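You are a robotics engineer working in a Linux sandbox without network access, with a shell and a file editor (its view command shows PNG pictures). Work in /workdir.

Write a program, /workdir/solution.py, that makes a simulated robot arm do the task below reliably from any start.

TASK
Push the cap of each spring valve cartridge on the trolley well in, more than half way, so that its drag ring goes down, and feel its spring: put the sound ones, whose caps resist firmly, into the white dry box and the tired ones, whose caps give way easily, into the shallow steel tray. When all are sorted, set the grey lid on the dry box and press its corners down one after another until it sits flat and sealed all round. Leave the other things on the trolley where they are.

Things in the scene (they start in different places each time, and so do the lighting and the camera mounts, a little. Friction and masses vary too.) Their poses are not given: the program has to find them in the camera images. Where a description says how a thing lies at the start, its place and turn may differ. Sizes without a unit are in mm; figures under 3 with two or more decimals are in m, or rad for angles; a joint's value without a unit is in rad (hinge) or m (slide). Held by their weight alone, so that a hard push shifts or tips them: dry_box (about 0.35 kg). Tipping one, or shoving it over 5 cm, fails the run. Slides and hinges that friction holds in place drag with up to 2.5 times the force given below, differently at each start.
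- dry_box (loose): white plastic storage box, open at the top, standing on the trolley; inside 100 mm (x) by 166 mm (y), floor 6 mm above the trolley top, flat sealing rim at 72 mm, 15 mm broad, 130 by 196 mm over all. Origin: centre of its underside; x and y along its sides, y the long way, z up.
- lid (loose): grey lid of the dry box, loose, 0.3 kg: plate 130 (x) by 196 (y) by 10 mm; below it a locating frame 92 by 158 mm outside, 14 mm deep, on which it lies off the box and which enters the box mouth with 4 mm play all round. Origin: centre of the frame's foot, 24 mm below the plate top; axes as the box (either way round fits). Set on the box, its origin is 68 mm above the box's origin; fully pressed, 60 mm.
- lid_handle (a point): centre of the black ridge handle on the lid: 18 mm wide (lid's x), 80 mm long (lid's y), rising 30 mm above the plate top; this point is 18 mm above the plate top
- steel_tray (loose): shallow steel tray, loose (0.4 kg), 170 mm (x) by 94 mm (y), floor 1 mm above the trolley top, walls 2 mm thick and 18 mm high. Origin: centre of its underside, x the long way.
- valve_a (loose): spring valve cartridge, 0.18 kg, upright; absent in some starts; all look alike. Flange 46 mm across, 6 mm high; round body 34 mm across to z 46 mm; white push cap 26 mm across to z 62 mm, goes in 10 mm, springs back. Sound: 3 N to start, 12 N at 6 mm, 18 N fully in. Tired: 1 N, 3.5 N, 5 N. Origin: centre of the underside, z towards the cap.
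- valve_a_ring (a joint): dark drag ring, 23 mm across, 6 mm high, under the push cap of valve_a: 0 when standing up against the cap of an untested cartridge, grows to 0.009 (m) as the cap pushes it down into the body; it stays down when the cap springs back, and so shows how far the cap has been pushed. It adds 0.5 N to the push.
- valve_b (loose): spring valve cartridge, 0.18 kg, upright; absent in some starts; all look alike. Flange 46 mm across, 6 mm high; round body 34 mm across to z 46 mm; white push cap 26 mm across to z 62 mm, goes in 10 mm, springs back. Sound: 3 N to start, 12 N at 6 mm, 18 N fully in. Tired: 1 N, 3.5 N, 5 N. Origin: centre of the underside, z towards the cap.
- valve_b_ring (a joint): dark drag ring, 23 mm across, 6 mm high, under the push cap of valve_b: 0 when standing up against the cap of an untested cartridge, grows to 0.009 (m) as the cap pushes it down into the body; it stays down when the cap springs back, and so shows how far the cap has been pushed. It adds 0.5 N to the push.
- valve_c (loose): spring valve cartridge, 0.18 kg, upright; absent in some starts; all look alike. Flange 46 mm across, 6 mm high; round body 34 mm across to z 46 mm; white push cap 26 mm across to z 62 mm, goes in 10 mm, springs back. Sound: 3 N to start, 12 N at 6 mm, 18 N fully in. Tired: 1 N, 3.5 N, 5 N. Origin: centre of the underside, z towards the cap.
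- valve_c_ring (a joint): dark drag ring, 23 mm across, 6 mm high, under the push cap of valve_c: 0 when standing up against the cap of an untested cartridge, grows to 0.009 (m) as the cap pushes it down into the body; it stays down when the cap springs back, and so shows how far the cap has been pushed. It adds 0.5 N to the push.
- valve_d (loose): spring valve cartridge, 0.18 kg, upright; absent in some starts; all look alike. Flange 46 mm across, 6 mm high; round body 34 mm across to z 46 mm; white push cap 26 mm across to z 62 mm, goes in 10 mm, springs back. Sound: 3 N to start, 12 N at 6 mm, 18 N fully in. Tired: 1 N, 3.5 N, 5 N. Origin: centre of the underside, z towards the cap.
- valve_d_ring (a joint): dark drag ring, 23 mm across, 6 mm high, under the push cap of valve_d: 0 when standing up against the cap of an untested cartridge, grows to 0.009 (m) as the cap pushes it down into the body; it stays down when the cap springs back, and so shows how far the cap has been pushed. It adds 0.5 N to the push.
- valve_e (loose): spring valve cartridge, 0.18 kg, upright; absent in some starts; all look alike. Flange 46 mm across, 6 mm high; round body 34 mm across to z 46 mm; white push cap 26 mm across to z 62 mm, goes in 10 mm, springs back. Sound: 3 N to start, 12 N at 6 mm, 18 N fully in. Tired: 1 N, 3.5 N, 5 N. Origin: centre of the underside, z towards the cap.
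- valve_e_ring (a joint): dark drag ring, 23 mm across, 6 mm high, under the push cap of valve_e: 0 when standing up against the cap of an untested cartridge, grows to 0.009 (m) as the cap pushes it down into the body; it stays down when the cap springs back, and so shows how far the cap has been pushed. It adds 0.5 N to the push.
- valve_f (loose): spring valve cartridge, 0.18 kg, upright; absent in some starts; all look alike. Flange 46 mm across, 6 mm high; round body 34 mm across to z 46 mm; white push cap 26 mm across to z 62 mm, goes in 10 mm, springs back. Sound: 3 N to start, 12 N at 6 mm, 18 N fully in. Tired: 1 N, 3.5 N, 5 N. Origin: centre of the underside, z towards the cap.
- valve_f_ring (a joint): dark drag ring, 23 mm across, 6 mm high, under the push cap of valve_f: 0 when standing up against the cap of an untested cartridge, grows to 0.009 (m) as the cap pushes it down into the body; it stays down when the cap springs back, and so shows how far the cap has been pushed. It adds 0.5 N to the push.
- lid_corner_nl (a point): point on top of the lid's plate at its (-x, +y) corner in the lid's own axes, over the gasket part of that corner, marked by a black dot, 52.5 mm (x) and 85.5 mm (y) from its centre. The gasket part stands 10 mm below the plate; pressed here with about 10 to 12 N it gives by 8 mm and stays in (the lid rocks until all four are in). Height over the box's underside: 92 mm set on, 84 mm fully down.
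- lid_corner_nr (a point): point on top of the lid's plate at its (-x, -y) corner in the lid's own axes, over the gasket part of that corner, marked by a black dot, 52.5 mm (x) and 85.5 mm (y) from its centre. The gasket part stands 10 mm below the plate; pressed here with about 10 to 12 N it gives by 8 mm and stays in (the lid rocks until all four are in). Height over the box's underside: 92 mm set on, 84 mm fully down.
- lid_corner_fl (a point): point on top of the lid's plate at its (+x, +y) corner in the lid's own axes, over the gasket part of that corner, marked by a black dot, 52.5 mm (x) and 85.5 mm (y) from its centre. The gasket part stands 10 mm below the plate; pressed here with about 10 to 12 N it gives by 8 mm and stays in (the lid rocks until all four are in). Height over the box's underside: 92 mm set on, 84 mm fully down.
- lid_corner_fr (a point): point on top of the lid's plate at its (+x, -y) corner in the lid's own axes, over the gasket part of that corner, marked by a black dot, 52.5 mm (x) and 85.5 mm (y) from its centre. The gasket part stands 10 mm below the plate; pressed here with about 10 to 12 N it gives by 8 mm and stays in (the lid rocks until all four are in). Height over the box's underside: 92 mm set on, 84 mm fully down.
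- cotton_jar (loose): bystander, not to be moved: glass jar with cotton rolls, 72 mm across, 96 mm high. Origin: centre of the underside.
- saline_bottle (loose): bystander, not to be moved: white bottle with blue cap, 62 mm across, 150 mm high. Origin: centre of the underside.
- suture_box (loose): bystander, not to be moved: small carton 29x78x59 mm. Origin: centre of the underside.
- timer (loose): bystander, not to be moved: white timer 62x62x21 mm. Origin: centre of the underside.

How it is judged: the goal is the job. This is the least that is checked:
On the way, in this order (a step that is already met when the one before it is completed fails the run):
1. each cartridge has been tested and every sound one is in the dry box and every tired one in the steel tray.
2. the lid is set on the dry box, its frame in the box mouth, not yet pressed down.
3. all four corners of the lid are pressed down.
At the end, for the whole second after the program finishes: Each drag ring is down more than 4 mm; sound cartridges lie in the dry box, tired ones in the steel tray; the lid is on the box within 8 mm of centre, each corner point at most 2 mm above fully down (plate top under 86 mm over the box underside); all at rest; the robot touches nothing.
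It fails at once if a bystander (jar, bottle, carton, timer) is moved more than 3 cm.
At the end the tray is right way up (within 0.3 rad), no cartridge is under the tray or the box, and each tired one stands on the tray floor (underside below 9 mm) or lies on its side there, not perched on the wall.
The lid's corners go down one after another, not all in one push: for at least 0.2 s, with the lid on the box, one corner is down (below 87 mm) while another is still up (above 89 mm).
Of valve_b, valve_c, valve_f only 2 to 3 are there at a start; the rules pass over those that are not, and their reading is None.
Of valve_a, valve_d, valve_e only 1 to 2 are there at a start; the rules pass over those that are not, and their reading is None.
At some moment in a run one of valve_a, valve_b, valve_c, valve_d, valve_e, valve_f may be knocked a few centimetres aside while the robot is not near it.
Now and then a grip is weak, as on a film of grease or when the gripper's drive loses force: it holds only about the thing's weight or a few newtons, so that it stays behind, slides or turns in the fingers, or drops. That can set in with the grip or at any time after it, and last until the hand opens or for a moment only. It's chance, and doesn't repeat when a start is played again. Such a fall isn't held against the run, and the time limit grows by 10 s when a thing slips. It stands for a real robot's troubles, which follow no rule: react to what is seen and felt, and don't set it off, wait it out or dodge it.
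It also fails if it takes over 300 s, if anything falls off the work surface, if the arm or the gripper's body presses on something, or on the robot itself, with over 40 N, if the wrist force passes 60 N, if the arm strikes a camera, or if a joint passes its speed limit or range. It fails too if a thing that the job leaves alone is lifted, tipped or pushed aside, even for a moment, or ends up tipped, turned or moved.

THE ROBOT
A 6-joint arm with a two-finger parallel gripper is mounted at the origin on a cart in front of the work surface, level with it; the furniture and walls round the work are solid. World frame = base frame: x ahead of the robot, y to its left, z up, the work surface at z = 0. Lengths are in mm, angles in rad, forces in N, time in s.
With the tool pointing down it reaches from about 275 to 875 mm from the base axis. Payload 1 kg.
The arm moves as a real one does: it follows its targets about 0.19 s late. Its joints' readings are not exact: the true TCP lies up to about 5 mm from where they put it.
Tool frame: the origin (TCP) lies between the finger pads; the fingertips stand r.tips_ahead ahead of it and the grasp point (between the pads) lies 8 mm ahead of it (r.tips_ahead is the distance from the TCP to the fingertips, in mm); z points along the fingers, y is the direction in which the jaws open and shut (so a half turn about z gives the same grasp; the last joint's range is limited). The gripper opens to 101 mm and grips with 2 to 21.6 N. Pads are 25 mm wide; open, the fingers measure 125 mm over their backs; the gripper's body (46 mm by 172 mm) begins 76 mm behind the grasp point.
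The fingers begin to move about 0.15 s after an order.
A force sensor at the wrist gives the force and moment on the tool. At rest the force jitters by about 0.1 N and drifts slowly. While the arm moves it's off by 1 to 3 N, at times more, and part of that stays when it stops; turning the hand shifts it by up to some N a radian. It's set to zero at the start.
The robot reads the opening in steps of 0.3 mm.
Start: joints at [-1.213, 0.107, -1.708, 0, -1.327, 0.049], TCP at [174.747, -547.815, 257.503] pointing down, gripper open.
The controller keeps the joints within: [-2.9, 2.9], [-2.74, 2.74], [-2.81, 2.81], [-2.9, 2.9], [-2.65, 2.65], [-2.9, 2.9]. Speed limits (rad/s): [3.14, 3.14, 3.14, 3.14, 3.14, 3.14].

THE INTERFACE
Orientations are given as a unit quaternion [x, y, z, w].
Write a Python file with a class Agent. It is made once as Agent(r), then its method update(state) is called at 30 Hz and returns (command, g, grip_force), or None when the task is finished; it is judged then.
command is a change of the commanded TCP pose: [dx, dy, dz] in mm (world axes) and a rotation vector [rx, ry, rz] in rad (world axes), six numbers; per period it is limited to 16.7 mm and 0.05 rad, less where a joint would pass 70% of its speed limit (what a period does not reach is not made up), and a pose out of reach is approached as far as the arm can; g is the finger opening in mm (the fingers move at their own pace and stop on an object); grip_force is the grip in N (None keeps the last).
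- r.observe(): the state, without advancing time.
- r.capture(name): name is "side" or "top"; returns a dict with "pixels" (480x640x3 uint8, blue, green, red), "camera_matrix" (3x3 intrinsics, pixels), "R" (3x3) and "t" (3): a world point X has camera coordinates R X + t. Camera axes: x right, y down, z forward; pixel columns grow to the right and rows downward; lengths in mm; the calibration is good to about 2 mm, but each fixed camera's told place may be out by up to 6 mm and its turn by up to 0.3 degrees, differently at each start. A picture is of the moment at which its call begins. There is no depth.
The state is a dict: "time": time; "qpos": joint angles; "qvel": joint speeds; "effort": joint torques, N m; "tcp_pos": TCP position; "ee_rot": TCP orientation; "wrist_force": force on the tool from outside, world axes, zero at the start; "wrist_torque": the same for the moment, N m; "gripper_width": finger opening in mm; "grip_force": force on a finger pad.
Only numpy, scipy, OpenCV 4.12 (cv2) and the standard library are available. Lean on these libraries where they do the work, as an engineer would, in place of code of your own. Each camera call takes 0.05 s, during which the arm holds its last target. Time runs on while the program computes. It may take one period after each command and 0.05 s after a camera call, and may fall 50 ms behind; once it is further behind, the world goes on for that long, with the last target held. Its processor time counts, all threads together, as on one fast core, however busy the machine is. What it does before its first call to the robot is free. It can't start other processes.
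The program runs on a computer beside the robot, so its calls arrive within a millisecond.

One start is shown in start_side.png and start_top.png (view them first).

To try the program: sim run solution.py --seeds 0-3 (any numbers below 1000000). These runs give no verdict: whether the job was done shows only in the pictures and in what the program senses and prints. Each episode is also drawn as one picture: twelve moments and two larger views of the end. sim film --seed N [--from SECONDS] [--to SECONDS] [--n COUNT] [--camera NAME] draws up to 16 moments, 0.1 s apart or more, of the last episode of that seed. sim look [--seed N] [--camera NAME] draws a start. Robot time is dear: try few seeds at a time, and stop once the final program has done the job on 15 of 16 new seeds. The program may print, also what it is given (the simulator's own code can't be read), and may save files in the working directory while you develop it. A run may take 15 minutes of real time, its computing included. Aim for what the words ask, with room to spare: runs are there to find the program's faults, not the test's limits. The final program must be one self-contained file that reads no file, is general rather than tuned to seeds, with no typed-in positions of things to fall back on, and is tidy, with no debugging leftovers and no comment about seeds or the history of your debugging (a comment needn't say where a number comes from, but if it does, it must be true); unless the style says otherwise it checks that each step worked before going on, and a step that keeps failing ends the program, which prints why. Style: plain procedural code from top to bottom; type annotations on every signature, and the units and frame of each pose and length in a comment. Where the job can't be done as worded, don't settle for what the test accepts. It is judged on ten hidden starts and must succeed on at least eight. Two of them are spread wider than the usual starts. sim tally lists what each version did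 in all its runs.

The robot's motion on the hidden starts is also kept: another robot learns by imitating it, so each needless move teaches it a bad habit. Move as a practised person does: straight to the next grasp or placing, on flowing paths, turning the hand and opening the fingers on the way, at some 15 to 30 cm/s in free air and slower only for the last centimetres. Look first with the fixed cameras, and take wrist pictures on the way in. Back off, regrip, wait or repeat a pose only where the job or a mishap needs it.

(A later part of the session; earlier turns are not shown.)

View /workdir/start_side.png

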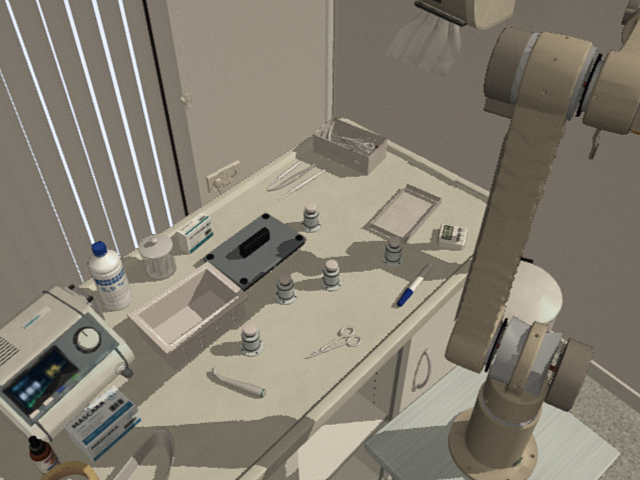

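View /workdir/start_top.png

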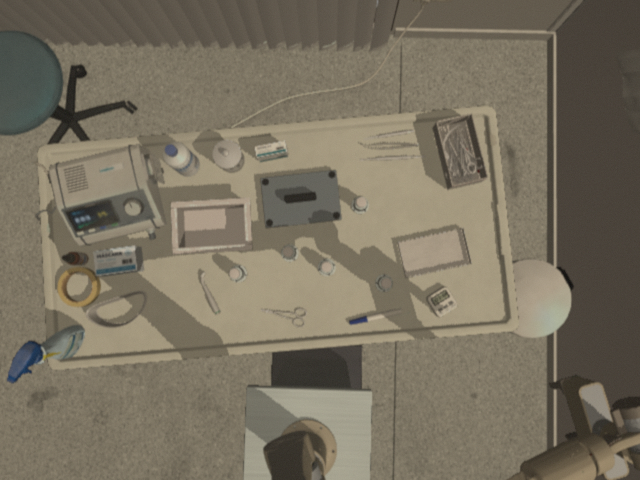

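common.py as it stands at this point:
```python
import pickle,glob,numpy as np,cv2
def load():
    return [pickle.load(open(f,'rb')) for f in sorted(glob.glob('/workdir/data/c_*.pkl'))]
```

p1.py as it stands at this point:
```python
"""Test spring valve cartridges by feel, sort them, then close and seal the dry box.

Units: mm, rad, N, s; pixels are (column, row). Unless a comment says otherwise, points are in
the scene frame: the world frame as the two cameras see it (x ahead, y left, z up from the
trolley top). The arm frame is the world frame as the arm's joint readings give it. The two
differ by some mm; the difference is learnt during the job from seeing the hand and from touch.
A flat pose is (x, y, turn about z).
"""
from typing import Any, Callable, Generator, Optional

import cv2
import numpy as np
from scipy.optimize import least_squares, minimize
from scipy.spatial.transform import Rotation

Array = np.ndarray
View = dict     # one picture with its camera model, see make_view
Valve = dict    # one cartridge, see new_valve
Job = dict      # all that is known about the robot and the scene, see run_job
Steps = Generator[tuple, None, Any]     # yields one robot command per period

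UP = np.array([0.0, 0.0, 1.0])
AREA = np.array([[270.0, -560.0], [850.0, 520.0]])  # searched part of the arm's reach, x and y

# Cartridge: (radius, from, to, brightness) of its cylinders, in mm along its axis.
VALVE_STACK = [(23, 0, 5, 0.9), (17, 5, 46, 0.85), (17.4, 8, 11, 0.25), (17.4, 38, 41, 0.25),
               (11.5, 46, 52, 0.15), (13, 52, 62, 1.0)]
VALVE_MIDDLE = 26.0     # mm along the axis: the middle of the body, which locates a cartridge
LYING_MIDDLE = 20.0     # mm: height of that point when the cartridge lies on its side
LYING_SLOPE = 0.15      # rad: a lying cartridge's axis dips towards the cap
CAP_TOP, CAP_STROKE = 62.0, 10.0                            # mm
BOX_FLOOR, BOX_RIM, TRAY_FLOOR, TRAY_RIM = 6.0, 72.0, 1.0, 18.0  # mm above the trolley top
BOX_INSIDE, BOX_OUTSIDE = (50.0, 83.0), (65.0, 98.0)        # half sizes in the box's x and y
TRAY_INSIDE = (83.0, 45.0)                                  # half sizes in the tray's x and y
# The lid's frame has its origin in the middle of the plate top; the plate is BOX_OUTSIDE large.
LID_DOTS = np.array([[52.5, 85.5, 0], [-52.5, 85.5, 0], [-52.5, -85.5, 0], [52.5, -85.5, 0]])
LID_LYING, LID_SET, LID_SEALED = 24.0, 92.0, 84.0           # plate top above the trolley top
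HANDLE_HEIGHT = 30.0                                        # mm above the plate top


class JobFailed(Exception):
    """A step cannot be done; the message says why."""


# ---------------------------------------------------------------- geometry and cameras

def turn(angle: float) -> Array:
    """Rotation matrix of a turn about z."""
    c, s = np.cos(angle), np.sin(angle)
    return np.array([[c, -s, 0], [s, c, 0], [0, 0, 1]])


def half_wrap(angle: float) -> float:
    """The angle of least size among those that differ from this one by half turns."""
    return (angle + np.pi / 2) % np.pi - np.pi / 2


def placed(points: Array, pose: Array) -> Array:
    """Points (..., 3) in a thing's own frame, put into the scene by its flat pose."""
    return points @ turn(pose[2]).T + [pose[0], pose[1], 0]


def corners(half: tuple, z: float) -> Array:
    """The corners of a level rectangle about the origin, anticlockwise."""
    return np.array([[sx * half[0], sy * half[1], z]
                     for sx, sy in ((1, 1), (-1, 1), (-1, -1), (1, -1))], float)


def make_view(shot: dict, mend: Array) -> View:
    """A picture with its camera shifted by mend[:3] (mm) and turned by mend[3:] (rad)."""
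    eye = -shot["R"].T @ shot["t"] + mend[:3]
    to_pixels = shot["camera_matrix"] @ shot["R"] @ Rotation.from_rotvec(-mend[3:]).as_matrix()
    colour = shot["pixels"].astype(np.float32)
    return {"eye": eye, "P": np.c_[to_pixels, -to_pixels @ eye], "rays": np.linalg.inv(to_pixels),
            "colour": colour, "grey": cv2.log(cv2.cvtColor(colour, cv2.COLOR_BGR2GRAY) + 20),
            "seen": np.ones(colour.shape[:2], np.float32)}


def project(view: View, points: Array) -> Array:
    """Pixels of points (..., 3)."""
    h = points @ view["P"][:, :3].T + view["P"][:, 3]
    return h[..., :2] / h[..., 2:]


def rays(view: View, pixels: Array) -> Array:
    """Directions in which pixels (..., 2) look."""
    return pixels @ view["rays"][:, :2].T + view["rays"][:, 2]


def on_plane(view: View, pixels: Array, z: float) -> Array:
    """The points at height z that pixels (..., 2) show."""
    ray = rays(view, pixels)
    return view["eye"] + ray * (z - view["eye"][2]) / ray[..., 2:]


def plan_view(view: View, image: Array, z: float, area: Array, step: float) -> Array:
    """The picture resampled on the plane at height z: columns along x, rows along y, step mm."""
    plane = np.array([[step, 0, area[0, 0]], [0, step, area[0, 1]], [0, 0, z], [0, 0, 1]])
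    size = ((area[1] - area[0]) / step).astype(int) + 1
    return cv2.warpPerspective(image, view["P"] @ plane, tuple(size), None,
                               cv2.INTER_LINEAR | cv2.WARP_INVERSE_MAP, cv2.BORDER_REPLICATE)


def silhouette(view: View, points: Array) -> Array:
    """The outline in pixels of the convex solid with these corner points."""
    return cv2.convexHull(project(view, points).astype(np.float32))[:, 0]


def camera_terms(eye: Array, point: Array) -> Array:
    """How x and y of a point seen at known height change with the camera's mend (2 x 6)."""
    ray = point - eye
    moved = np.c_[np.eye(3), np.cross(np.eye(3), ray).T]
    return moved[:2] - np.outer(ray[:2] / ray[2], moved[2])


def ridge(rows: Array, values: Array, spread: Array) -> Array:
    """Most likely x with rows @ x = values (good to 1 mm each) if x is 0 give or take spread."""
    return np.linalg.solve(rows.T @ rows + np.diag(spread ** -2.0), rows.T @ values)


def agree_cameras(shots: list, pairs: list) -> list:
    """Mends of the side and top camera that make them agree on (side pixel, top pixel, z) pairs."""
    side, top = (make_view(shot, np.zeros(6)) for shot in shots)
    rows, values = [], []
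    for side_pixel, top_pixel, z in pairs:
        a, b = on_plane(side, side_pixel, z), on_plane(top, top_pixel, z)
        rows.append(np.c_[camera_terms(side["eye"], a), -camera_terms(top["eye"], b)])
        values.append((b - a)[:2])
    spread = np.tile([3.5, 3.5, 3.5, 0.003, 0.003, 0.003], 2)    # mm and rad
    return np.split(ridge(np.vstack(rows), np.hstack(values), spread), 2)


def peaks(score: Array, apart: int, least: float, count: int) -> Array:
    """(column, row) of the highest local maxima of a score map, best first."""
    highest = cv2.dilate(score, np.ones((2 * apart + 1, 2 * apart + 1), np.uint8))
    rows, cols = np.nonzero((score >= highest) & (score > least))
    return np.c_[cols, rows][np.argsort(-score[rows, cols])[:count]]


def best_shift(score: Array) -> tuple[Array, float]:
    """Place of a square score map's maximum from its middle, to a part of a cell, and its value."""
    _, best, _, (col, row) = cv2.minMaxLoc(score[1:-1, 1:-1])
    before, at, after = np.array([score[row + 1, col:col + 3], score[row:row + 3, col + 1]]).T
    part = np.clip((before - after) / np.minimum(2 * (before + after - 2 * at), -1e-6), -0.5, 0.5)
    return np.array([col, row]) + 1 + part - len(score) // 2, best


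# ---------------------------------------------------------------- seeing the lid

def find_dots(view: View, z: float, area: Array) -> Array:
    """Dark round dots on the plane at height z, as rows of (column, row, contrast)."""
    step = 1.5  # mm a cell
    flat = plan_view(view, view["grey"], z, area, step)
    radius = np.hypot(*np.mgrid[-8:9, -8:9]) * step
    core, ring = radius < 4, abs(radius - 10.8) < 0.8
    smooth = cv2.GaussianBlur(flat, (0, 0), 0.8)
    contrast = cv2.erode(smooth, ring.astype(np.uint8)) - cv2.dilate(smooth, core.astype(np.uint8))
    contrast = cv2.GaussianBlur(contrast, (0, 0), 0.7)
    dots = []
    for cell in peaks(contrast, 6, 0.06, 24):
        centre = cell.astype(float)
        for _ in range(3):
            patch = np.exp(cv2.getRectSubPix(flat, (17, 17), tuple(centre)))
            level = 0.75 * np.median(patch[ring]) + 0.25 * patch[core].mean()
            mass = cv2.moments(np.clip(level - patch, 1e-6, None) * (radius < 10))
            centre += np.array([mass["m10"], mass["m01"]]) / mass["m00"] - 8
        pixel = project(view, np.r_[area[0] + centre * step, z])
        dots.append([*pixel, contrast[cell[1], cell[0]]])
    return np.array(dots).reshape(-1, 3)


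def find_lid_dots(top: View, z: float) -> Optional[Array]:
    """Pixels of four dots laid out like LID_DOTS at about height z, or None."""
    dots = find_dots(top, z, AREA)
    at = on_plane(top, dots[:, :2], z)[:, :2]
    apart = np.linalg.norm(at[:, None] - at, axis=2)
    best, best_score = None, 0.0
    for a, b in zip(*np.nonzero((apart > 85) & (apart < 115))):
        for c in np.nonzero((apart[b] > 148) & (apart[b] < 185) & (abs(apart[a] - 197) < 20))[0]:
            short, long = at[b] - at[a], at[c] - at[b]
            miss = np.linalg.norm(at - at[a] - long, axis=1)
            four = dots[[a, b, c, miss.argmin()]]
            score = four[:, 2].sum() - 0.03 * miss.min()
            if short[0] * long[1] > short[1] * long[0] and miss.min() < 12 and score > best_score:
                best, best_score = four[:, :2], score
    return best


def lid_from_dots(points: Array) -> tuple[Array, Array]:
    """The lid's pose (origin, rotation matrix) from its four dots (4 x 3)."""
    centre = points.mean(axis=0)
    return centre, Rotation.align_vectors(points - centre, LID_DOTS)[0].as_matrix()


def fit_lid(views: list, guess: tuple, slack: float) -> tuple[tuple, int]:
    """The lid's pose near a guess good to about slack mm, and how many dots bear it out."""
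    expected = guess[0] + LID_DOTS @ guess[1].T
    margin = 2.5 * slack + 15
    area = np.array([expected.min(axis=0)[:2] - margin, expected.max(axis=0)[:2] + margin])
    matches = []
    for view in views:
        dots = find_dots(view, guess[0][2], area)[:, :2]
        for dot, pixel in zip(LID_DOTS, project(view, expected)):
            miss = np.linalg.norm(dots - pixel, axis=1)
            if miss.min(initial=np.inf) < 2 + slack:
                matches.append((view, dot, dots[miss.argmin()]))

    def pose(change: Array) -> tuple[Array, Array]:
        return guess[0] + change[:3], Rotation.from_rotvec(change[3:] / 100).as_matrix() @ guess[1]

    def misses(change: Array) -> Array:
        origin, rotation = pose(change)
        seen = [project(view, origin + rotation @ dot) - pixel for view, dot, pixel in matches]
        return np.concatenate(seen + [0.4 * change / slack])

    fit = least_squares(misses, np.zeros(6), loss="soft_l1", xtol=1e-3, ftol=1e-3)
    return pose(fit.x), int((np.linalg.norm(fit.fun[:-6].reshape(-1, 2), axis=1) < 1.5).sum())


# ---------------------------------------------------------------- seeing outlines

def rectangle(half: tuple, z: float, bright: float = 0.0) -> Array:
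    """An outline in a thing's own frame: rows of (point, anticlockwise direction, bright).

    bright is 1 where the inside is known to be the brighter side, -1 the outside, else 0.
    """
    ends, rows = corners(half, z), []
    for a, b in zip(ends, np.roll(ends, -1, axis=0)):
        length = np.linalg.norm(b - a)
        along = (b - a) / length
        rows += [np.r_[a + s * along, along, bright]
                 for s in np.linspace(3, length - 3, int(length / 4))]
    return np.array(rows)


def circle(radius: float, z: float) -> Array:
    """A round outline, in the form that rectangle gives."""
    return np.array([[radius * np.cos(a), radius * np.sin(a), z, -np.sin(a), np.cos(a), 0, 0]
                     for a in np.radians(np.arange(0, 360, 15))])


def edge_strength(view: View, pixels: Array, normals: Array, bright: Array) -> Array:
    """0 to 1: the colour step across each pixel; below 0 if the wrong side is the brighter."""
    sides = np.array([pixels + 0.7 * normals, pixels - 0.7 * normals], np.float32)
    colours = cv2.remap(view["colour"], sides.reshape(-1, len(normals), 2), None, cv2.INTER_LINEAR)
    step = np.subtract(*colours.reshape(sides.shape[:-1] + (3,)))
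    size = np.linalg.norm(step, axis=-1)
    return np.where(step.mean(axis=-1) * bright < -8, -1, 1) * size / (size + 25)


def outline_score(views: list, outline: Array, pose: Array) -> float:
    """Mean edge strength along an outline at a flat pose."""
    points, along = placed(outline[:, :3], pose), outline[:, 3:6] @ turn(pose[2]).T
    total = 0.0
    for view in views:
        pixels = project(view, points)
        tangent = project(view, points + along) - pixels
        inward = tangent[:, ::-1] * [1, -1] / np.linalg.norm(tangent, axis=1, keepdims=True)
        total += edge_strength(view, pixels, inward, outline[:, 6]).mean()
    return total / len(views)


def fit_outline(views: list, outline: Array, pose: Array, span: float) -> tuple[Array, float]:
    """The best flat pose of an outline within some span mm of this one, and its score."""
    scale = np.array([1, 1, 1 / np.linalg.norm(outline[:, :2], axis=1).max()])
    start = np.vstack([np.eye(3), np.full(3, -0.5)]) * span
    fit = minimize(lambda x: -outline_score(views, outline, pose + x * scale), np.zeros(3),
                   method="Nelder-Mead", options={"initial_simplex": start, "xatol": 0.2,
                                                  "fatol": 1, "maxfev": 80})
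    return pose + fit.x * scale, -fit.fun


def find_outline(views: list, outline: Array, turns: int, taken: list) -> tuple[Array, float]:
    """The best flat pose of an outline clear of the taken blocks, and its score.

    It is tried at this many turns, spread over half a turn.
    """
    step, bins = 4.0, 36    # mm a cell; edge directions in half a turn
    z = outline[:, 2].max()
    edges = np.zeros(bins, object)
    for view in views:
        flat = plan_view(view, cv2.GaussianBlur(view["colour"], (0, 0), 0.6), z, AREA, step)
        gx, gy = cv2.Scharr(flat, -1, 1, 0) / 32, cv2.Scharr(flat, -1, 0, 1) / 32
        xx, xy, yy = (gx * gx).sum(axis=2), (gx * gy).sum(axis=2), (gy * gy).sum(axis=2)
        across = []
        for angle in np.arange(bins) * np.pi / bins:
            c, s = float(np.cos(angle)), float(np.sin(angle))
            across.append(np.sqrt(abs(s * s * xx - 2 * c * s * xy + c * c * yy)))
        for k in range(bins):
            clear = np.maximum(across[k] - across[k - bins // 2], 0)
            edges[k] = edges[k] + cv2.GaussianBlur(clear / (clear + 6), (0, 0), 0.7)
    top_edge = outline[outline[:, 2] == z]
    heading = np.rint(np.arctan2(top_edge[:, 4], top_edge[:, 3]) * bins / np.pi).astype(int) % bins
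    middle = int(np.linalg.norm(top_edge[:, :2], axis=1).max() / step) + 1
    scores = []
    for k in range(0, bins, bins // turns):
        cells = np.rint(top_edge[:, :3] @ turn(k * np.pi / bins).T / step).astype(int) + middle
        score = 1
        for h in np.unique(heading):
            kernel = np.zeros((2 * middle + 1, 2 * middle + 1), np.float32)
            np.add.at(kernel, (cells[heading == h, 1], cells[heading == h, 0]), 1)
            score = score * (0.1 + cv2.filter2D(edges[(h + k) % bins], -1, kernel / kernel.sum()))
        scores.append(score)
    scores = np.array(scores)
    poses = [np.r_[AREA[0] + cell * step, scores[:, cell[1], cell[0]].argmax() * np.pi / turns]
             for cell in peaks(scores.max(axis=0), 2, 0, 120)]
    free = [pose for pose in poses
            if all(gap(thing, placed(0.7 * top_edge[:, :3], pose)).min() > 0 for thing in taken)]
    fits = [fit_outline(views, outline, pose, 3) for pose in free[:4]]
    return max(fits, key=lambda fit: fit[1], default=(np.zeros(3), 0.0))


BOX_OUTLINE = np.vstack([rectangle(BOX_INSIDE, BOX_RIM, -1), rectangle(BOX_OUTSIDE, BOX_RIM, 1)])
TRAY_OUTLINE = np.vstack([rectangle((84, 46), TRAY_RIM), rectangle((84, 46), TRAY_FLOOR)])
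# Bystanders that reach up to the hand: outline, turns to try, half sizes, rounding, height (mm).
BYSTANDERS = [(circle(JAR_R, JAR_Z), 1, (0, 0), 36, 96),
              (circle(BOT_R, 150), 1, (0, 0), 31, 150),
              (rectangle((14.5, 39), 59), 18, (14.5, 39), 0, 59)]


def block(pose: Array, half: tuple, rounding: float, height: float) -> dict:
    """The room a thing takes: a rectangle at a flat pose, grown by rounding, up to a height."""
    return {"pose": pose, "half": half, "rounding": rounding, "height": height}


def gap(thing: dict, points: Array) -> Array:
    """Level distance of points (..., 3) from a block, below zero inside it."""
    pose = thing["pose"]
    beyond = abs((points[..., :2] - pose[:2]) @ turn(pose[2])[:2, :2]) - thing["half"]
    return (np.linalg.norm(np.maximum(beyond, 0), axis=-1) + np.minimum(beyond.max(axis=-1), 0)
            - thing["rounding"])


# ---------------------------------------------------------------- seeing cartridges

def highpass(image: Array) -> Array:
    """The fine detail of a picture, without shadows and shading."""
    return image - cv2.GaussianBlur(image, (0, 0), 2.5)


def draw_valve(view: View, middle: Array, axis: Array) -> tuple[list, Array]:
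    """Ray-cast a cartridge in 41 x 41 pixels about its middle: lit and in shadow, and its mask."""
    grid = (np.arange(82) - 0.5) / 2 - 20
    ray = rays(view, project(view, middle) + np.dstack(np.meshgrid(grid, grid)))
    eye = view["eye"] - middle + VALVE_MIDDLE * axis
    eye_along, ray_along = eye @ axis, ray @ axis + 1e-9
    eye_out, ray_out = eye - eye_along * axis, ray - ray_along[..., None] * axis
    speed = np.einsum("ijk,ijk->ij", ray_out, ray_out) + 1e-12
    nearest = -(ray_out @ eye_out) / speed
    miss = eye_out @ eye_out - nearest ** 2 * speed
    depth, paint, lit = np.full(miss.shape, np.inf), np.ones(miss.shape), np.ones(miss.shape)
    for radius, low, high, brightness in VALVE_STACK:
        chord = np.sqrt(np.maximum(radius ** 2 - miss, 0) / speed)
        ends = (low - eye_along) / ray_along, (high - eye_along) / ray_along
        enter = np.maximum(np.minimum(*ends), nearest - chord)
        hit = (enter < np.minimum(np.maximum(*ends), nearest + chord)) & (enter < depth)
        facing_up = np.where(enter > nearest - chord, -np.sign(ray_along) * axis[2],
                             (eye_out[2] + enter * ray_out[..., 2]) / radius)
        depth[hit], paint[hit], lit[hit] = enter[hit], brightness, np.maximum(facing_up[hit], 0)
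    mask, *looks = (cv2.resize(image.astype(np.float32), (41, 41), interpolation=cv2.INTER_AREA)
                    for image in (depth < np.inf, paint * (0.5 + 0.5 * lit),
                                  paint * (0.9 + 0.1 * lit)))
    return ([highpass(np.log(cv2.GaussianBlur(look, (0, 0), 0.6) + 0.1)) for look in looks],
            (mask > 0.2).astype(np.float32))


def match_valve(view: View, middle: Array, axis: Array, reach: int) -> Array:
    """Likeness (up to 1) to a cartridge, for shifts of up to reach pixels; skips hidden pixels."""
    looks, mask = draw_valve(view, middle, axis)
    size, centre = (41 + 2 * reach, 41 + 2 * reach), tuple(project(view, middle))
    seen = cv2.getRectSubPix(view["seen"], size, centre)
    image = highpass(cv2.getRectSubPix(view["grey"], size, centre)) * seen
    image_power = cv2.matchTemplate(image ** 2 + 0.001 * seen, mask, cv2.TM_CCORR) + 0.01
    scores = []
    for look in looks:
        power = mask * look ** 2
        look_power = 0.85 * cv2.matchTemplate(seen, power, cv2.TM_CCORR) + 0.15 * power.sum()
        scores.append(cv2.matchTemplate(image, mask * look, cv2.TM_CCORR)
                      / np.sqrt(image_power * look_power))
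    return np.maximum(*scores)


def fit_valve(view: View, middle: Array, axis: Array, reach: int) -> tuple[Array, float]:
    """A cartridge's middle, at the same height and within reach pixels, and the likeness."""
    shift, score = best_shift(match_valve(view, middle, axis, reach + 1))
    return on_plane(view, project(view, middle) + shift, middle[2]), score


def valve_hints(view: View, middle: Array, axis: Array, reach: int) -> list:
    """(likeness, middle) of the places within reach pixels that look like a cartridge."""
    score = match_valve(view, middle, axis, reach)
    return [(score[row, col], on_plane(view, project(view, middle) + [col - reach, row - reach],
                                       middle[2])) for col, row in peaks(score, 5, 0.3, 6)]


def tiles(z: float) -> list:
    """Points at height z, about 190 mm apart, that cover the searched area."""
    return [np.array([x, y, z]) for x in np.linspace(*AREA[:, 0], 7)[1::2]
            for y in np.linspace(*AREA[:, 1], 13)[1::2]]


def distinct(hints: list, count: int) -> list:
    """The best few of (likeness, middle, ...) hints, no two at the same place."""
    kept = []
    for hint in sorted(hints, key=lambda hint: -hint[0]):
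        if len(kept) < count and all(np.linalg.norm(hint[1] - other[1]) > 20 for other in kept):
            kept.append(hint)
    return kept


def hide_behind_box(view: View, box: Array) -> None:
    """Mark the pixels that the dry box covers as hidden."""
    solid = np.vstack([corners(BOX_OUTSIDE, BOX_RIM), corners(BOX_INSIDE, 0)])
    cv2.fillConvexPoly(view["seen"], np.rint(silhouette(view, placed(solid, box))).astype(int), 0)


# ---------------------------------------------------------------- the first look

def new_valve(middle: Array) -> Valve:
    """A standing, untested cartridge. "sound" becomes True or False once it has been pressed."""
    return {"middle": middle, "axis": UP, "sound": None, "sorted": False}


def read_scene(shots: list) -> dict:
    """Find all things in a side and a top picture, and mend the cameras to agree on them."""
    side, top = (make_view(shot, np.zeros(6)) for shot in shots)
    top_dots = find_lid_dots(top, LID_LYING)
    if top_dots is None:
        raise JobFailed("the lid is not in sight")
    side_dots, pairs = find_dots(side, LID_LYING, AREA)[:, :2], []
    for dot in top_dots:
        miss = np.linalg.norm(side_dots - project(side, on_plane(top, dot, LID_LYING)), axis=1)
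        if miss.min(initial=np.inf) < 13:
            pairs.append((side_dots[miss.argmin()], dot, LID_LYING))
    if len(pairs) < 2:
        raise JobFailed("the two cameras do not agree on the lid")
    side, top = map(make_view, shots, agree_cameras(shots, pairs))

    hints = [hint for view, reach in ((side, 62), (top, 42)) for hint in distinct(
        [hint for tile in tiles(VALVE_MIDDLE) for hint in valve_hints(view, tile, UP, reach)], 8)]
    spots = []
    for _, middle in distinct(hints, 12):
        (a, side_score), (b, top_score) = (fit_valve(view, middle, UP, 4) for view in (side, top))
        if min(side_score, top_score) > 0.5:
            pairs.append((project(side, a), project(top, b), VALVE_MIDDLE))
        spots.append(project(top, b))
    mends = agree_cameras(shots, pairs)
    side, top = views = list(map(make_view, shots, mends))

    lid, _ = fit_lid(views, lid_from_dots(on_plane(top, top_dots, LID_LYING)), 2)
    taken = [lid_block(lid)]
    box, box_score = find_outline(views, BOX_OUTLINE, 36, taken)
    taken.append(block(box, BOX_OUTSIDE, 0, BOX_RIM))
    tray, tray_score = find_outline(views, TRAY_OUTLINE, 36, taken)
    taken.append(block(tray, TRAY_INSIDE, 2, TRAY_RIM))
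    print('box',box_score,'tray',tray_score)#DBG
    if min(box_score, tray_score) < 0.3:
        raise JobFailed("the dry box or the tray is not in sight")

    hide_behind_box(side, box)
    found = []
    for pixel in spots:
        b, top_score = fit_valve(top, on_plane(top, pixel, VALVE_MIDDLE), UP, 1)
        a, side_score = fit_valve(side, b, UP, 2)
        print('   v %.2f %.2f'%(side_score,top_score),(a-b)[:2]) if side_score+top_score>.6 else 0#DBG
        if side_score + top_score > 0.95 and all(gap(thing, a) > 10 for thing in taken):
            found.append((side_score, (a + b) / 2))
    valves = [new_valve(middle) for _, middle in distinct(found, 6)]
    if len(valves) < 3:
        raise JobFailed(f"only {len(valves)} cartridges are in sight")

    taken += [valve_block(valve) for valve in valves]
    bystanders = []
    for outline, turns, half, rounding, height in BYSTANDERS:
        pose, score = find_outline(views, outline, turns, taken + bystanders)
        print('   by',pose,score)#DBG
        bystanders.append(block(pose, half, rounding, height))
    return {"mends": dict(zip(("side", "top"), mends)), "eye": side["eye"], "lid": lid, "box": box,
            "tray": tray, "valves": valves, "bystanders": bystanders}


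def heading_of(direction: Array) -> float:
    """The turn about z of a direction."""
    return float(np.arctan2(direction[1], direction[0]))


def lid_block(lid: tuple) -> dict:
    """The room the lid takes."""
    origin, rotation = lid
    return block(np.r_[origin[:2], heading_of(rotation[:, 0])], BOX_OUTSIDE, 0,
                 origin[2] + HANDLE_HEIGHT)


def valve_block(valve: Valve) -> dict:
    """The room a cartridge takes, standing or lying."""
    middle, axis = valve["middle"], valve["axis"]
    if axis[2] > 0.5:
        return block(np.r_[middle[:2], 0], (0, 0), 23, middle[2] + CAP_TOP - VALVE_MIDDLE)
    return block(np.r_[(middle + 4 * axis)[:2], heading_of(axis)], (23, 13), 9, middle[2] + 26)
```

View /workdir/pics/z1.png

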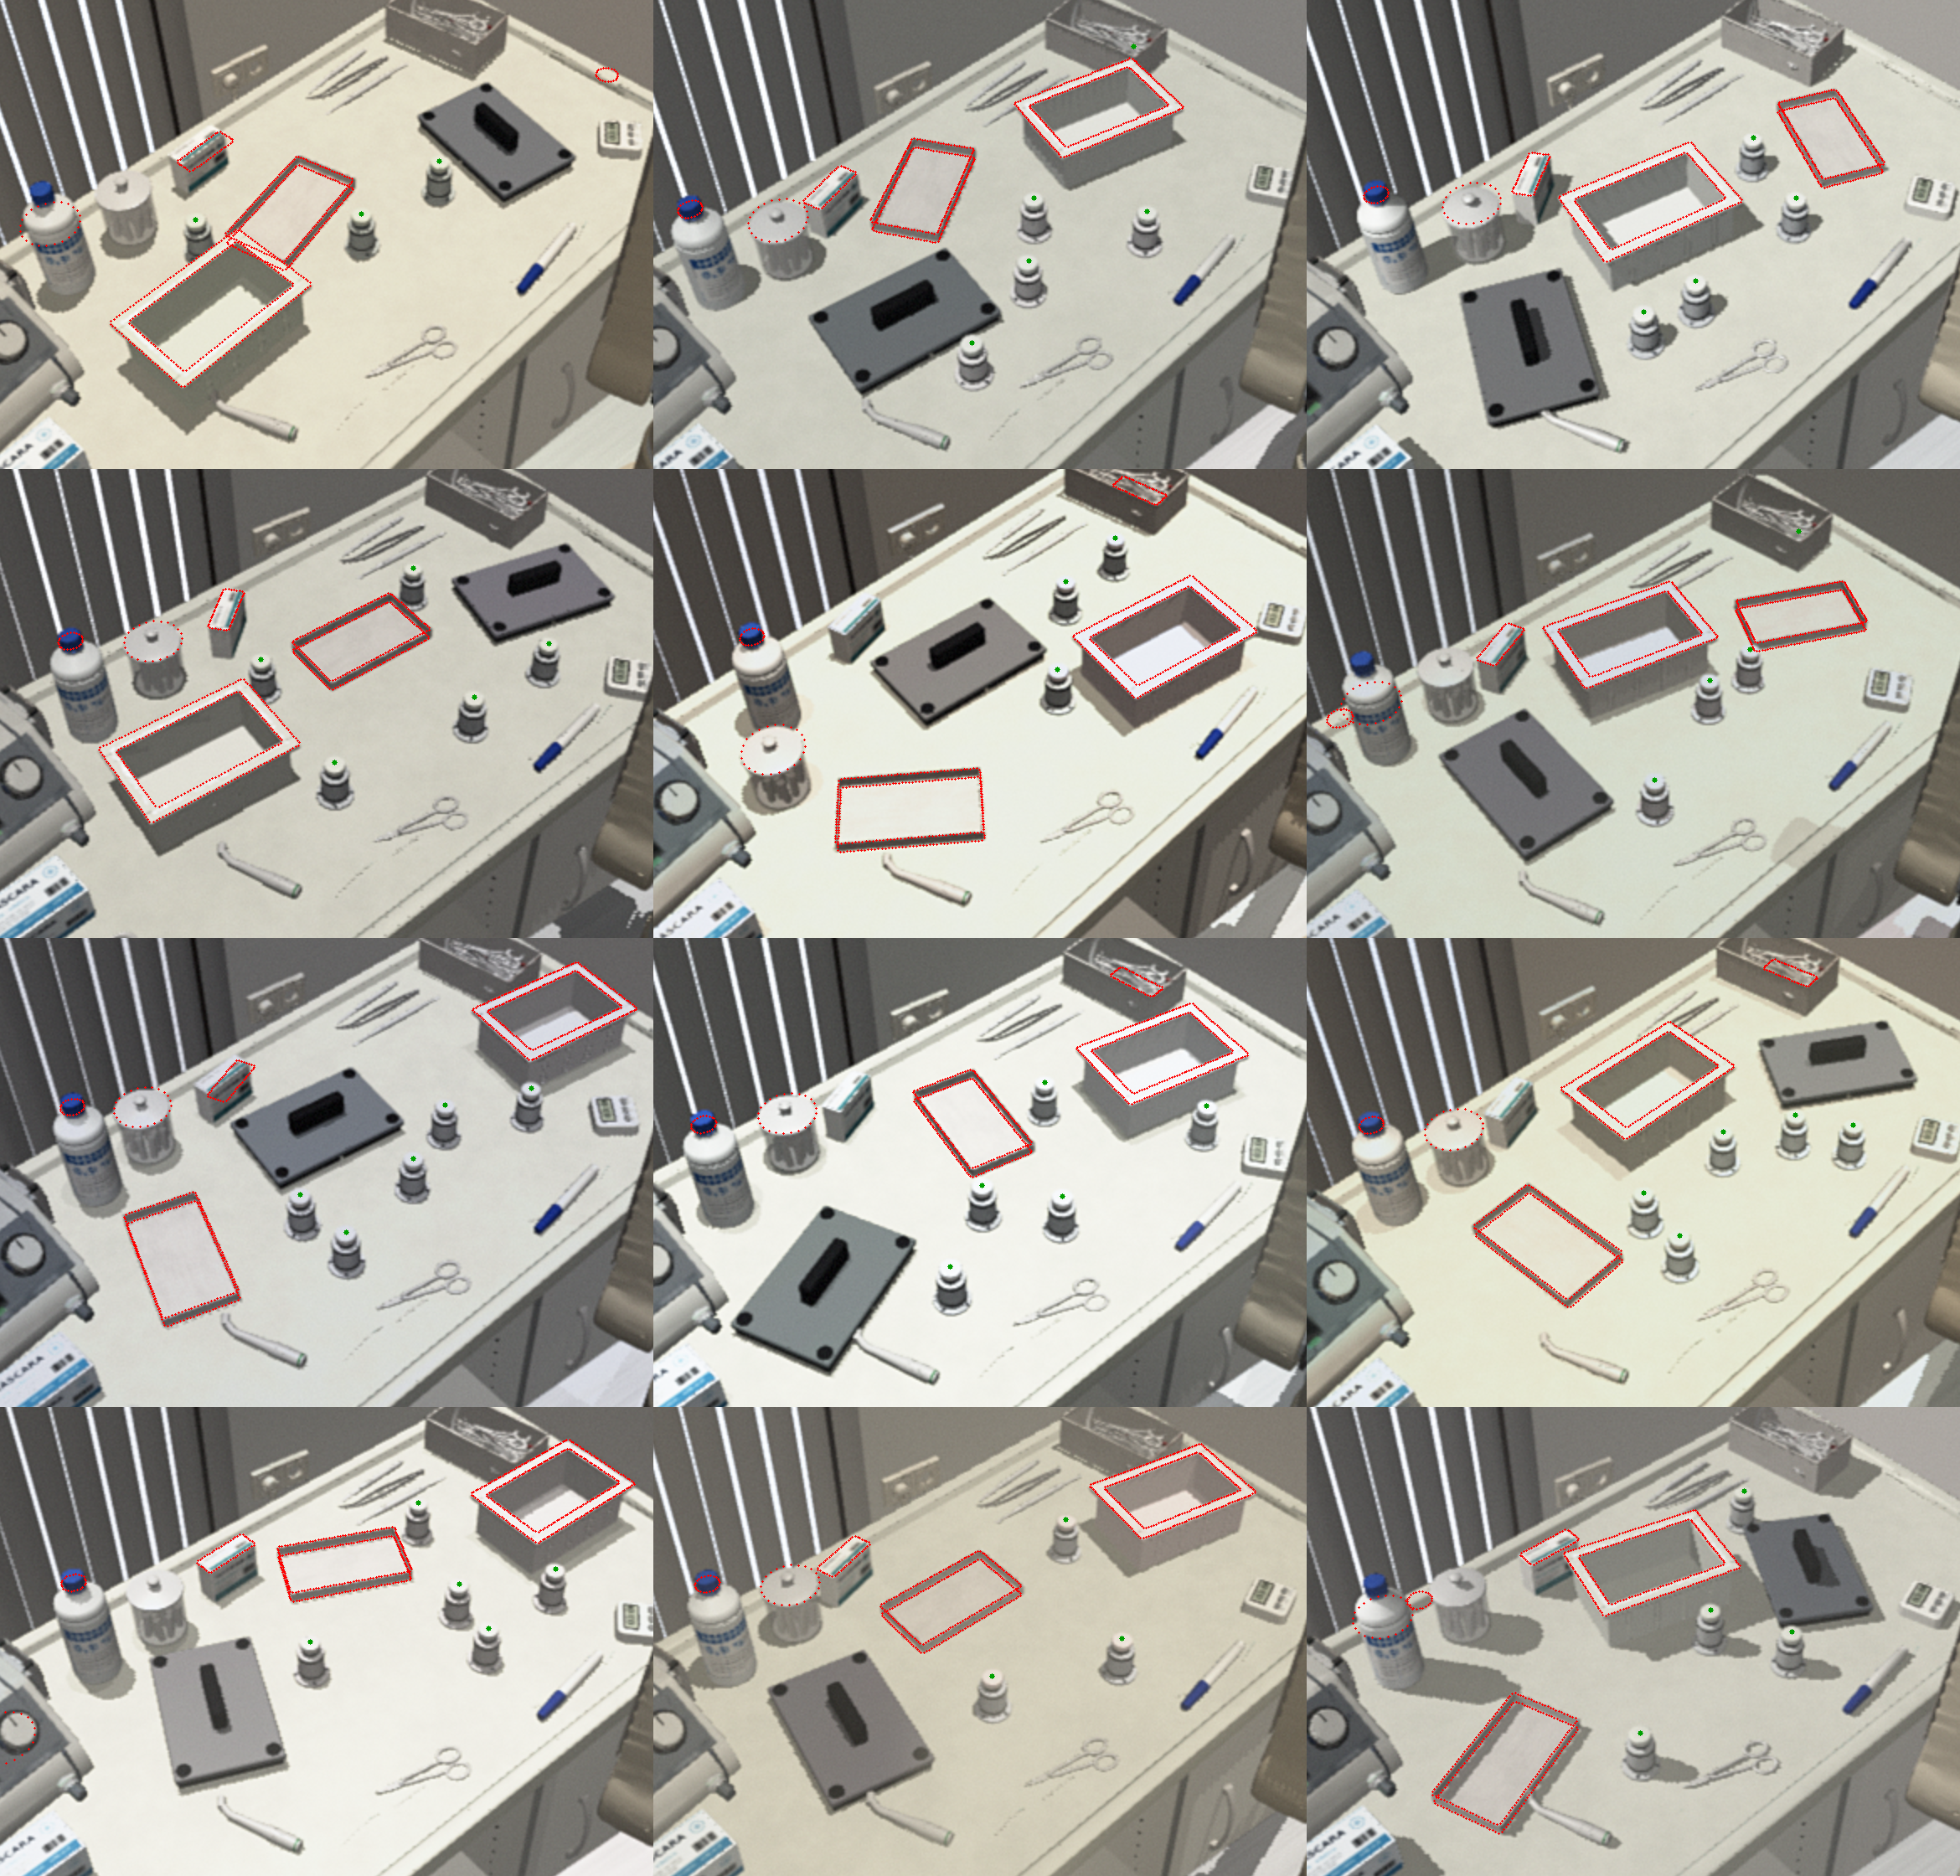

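```bash
cd /workdir; cat > t4.py <<'E'
from common import *
JAR_R,JAR_Z,BOT_R=36,84,14
exec(open('p1.py').read().replace("print(","(lambda *a:0)(").replace('> 0.95','> 1.25'))
np.set_printoptions(precision=2,suppress=True,linewidth=200)
SC=[]
for d in load():
    shots=[d['side'][0],d['top'][0]]; s=read_scene(shots); S,T=map(make_view,shots,s['mends'].values()); hide_behind_box(S,s['box']); SC.append((s,S,T))
def ev(q):
    global VALVE_STACK
    VALVE_STACK=[(23,0,q[0],q[1]),(17,q[0],46,q[2]),(17.3,q[3],q[3]+q[4],q[7]),(17.3,q[5],q[5]+q[6],q[7]),(11.5,46,52,q[8]),(13,52,62,1.)]
    o=[]
    for s,S,T in SC:
        for v in s['valves'][:3]:
            a,x=fit_valve(S,v['middle'],UP,1); o.append(np.r_[x,(a-v['middle'])[:2]])
    return np.mean(o,0)
q=np.array([5,.9,.85,8,3,38,3,.25,.15]); print(ev(q))
for it in range(2):
  for k,r in enumerate([1.5,.15,.15,2,1.5,2,1.5,.15,.1]):
    xs=q[k]+np.linspace(-r,r,5); q[k]=xs[np.argmax([ev(np.r_[q[:k],x,q[k+1:]])[0] for x in xs])]
  print(q,ev(q))
for z in (72,71,70):
    O=BOX_OUTLINE.copy(); O[:,2]=z
    e=np.array([(fit_outline([S],O,s['box'],2)[0]-fit_outline([T],O,s['box'],2)[0])*[1,1,57] for s,S,T in SC]); print(z,e.mean(0),e.std(0))
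for z in (76,79,82,85):
  for r in (34,36,38):
    O=circle(r,z); print(z,r,np.mean([fit_outline([S,T],O,s['bystanders'][0]['pose'],3)[1] for s,S,T in [SC[i] for i in (1,2,3,4,6,7,8,10)]]))
for s,S,T in SC:
    o=[]
    for z,f in ((143,lambda c:(c[...,0]-c[...,1])/(c.sum(2)+60)),(57,lambda c:(np.minimum(c[...,0],c[...,1])-c[...,2]-abs(c[...,0]-c[...,1]))/(c.sum(2)+60))):
        m=np.minimum(*[cv2.GaussianBlur(plan_view(v,np.maximum(f(v['colour']),0),z,AREA,4),(0,0),2) for v in (S,T)])
        o+=[np.r_[AREA[0]+4*c,m[c[1],c[0]]*100] for c in peaks(m,10,-1,2)]
    print(*o)
E
OMP_NUM_THREADS=1 python3 t4.py
```

```text
[ 0.81  0.07 -0.04]
[ 5.75  0.9   0.85 10.    3.   38.    3.    0.25  0.05] [ 0.83 -0.12  0.12]
[ 5.    0.83  0.85 10.    3.   38.    3.    0.17 -0.  ] [ 0.83 -0.1   0.11]
72 [-1.39  1.33 -0.02] [0.39 0.71 0.24]
71 [-0.68  0.88 -0.01] [0.45 0.7  0.3 ]
70 [ 0.03  0.18 -0.05] [0.43 0.71 0.27]
76 34 0.554227636902072
76 36 0.5840922399501405
76 38 0.5242824221000706
79 34 0.5315244594751518
79 36 0.5658595172549035
79 38 0.5099758012980906
82 34 0.50721669645591
82 36 0.5262681351459089
82 38 0.48446653288899555
85 34 0.4601884095401942
85 36 0.47861088370213123
85 38 0.4552268803167462
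[706.   324.    13.69] [554.   516.     4.64] [434.   476.     3.93] [742.    72.     1.45]
[702.  336.   15.1] [558.  516.    4.6] [438.   476.     3.22] [714.   124.     2.08]
[726.  320.   15.1] [562.   520.     4.77] [438.   520.     3.32] [726.   96.    2.1]
[698.   324.    15.76] [554.  512.    3.9] [438.   468.     2.95] [714.   104.     2.53]
[706.   276.    14.76] [554.  520.    5.4] [434.   480.     3.76] [742.   112.     2.34]
[714.   320.    13.75] [546.   512.     2.33] [434.   472.     3.15] [730.  112.    2.9]
[714.   316.    14.54] [562.   520.     3.39] [434.   508.     2.46] [738.    96.     2.45]
[694.   324.    15.77] [558.   512.     3.67] [438.   476.     3.52] [738.   112.     2.87]
[726.   308.    12.95] [554.   508.     3.79] [430.   504.     4.19] [742.   104.     1.74]
[714.   312.    14.37] [554.   512.     2.49] [434.   520.     3.12] [734.    80.     2.63]
[714.   324.    11.18] [550.   520.     1.26] [434.   516.     3.02] [750.   108.     1.09]
[706.   324.    13.98] [554.   516.     4.16] [430.   512.     3.08] [726.    60.     2.05]
```

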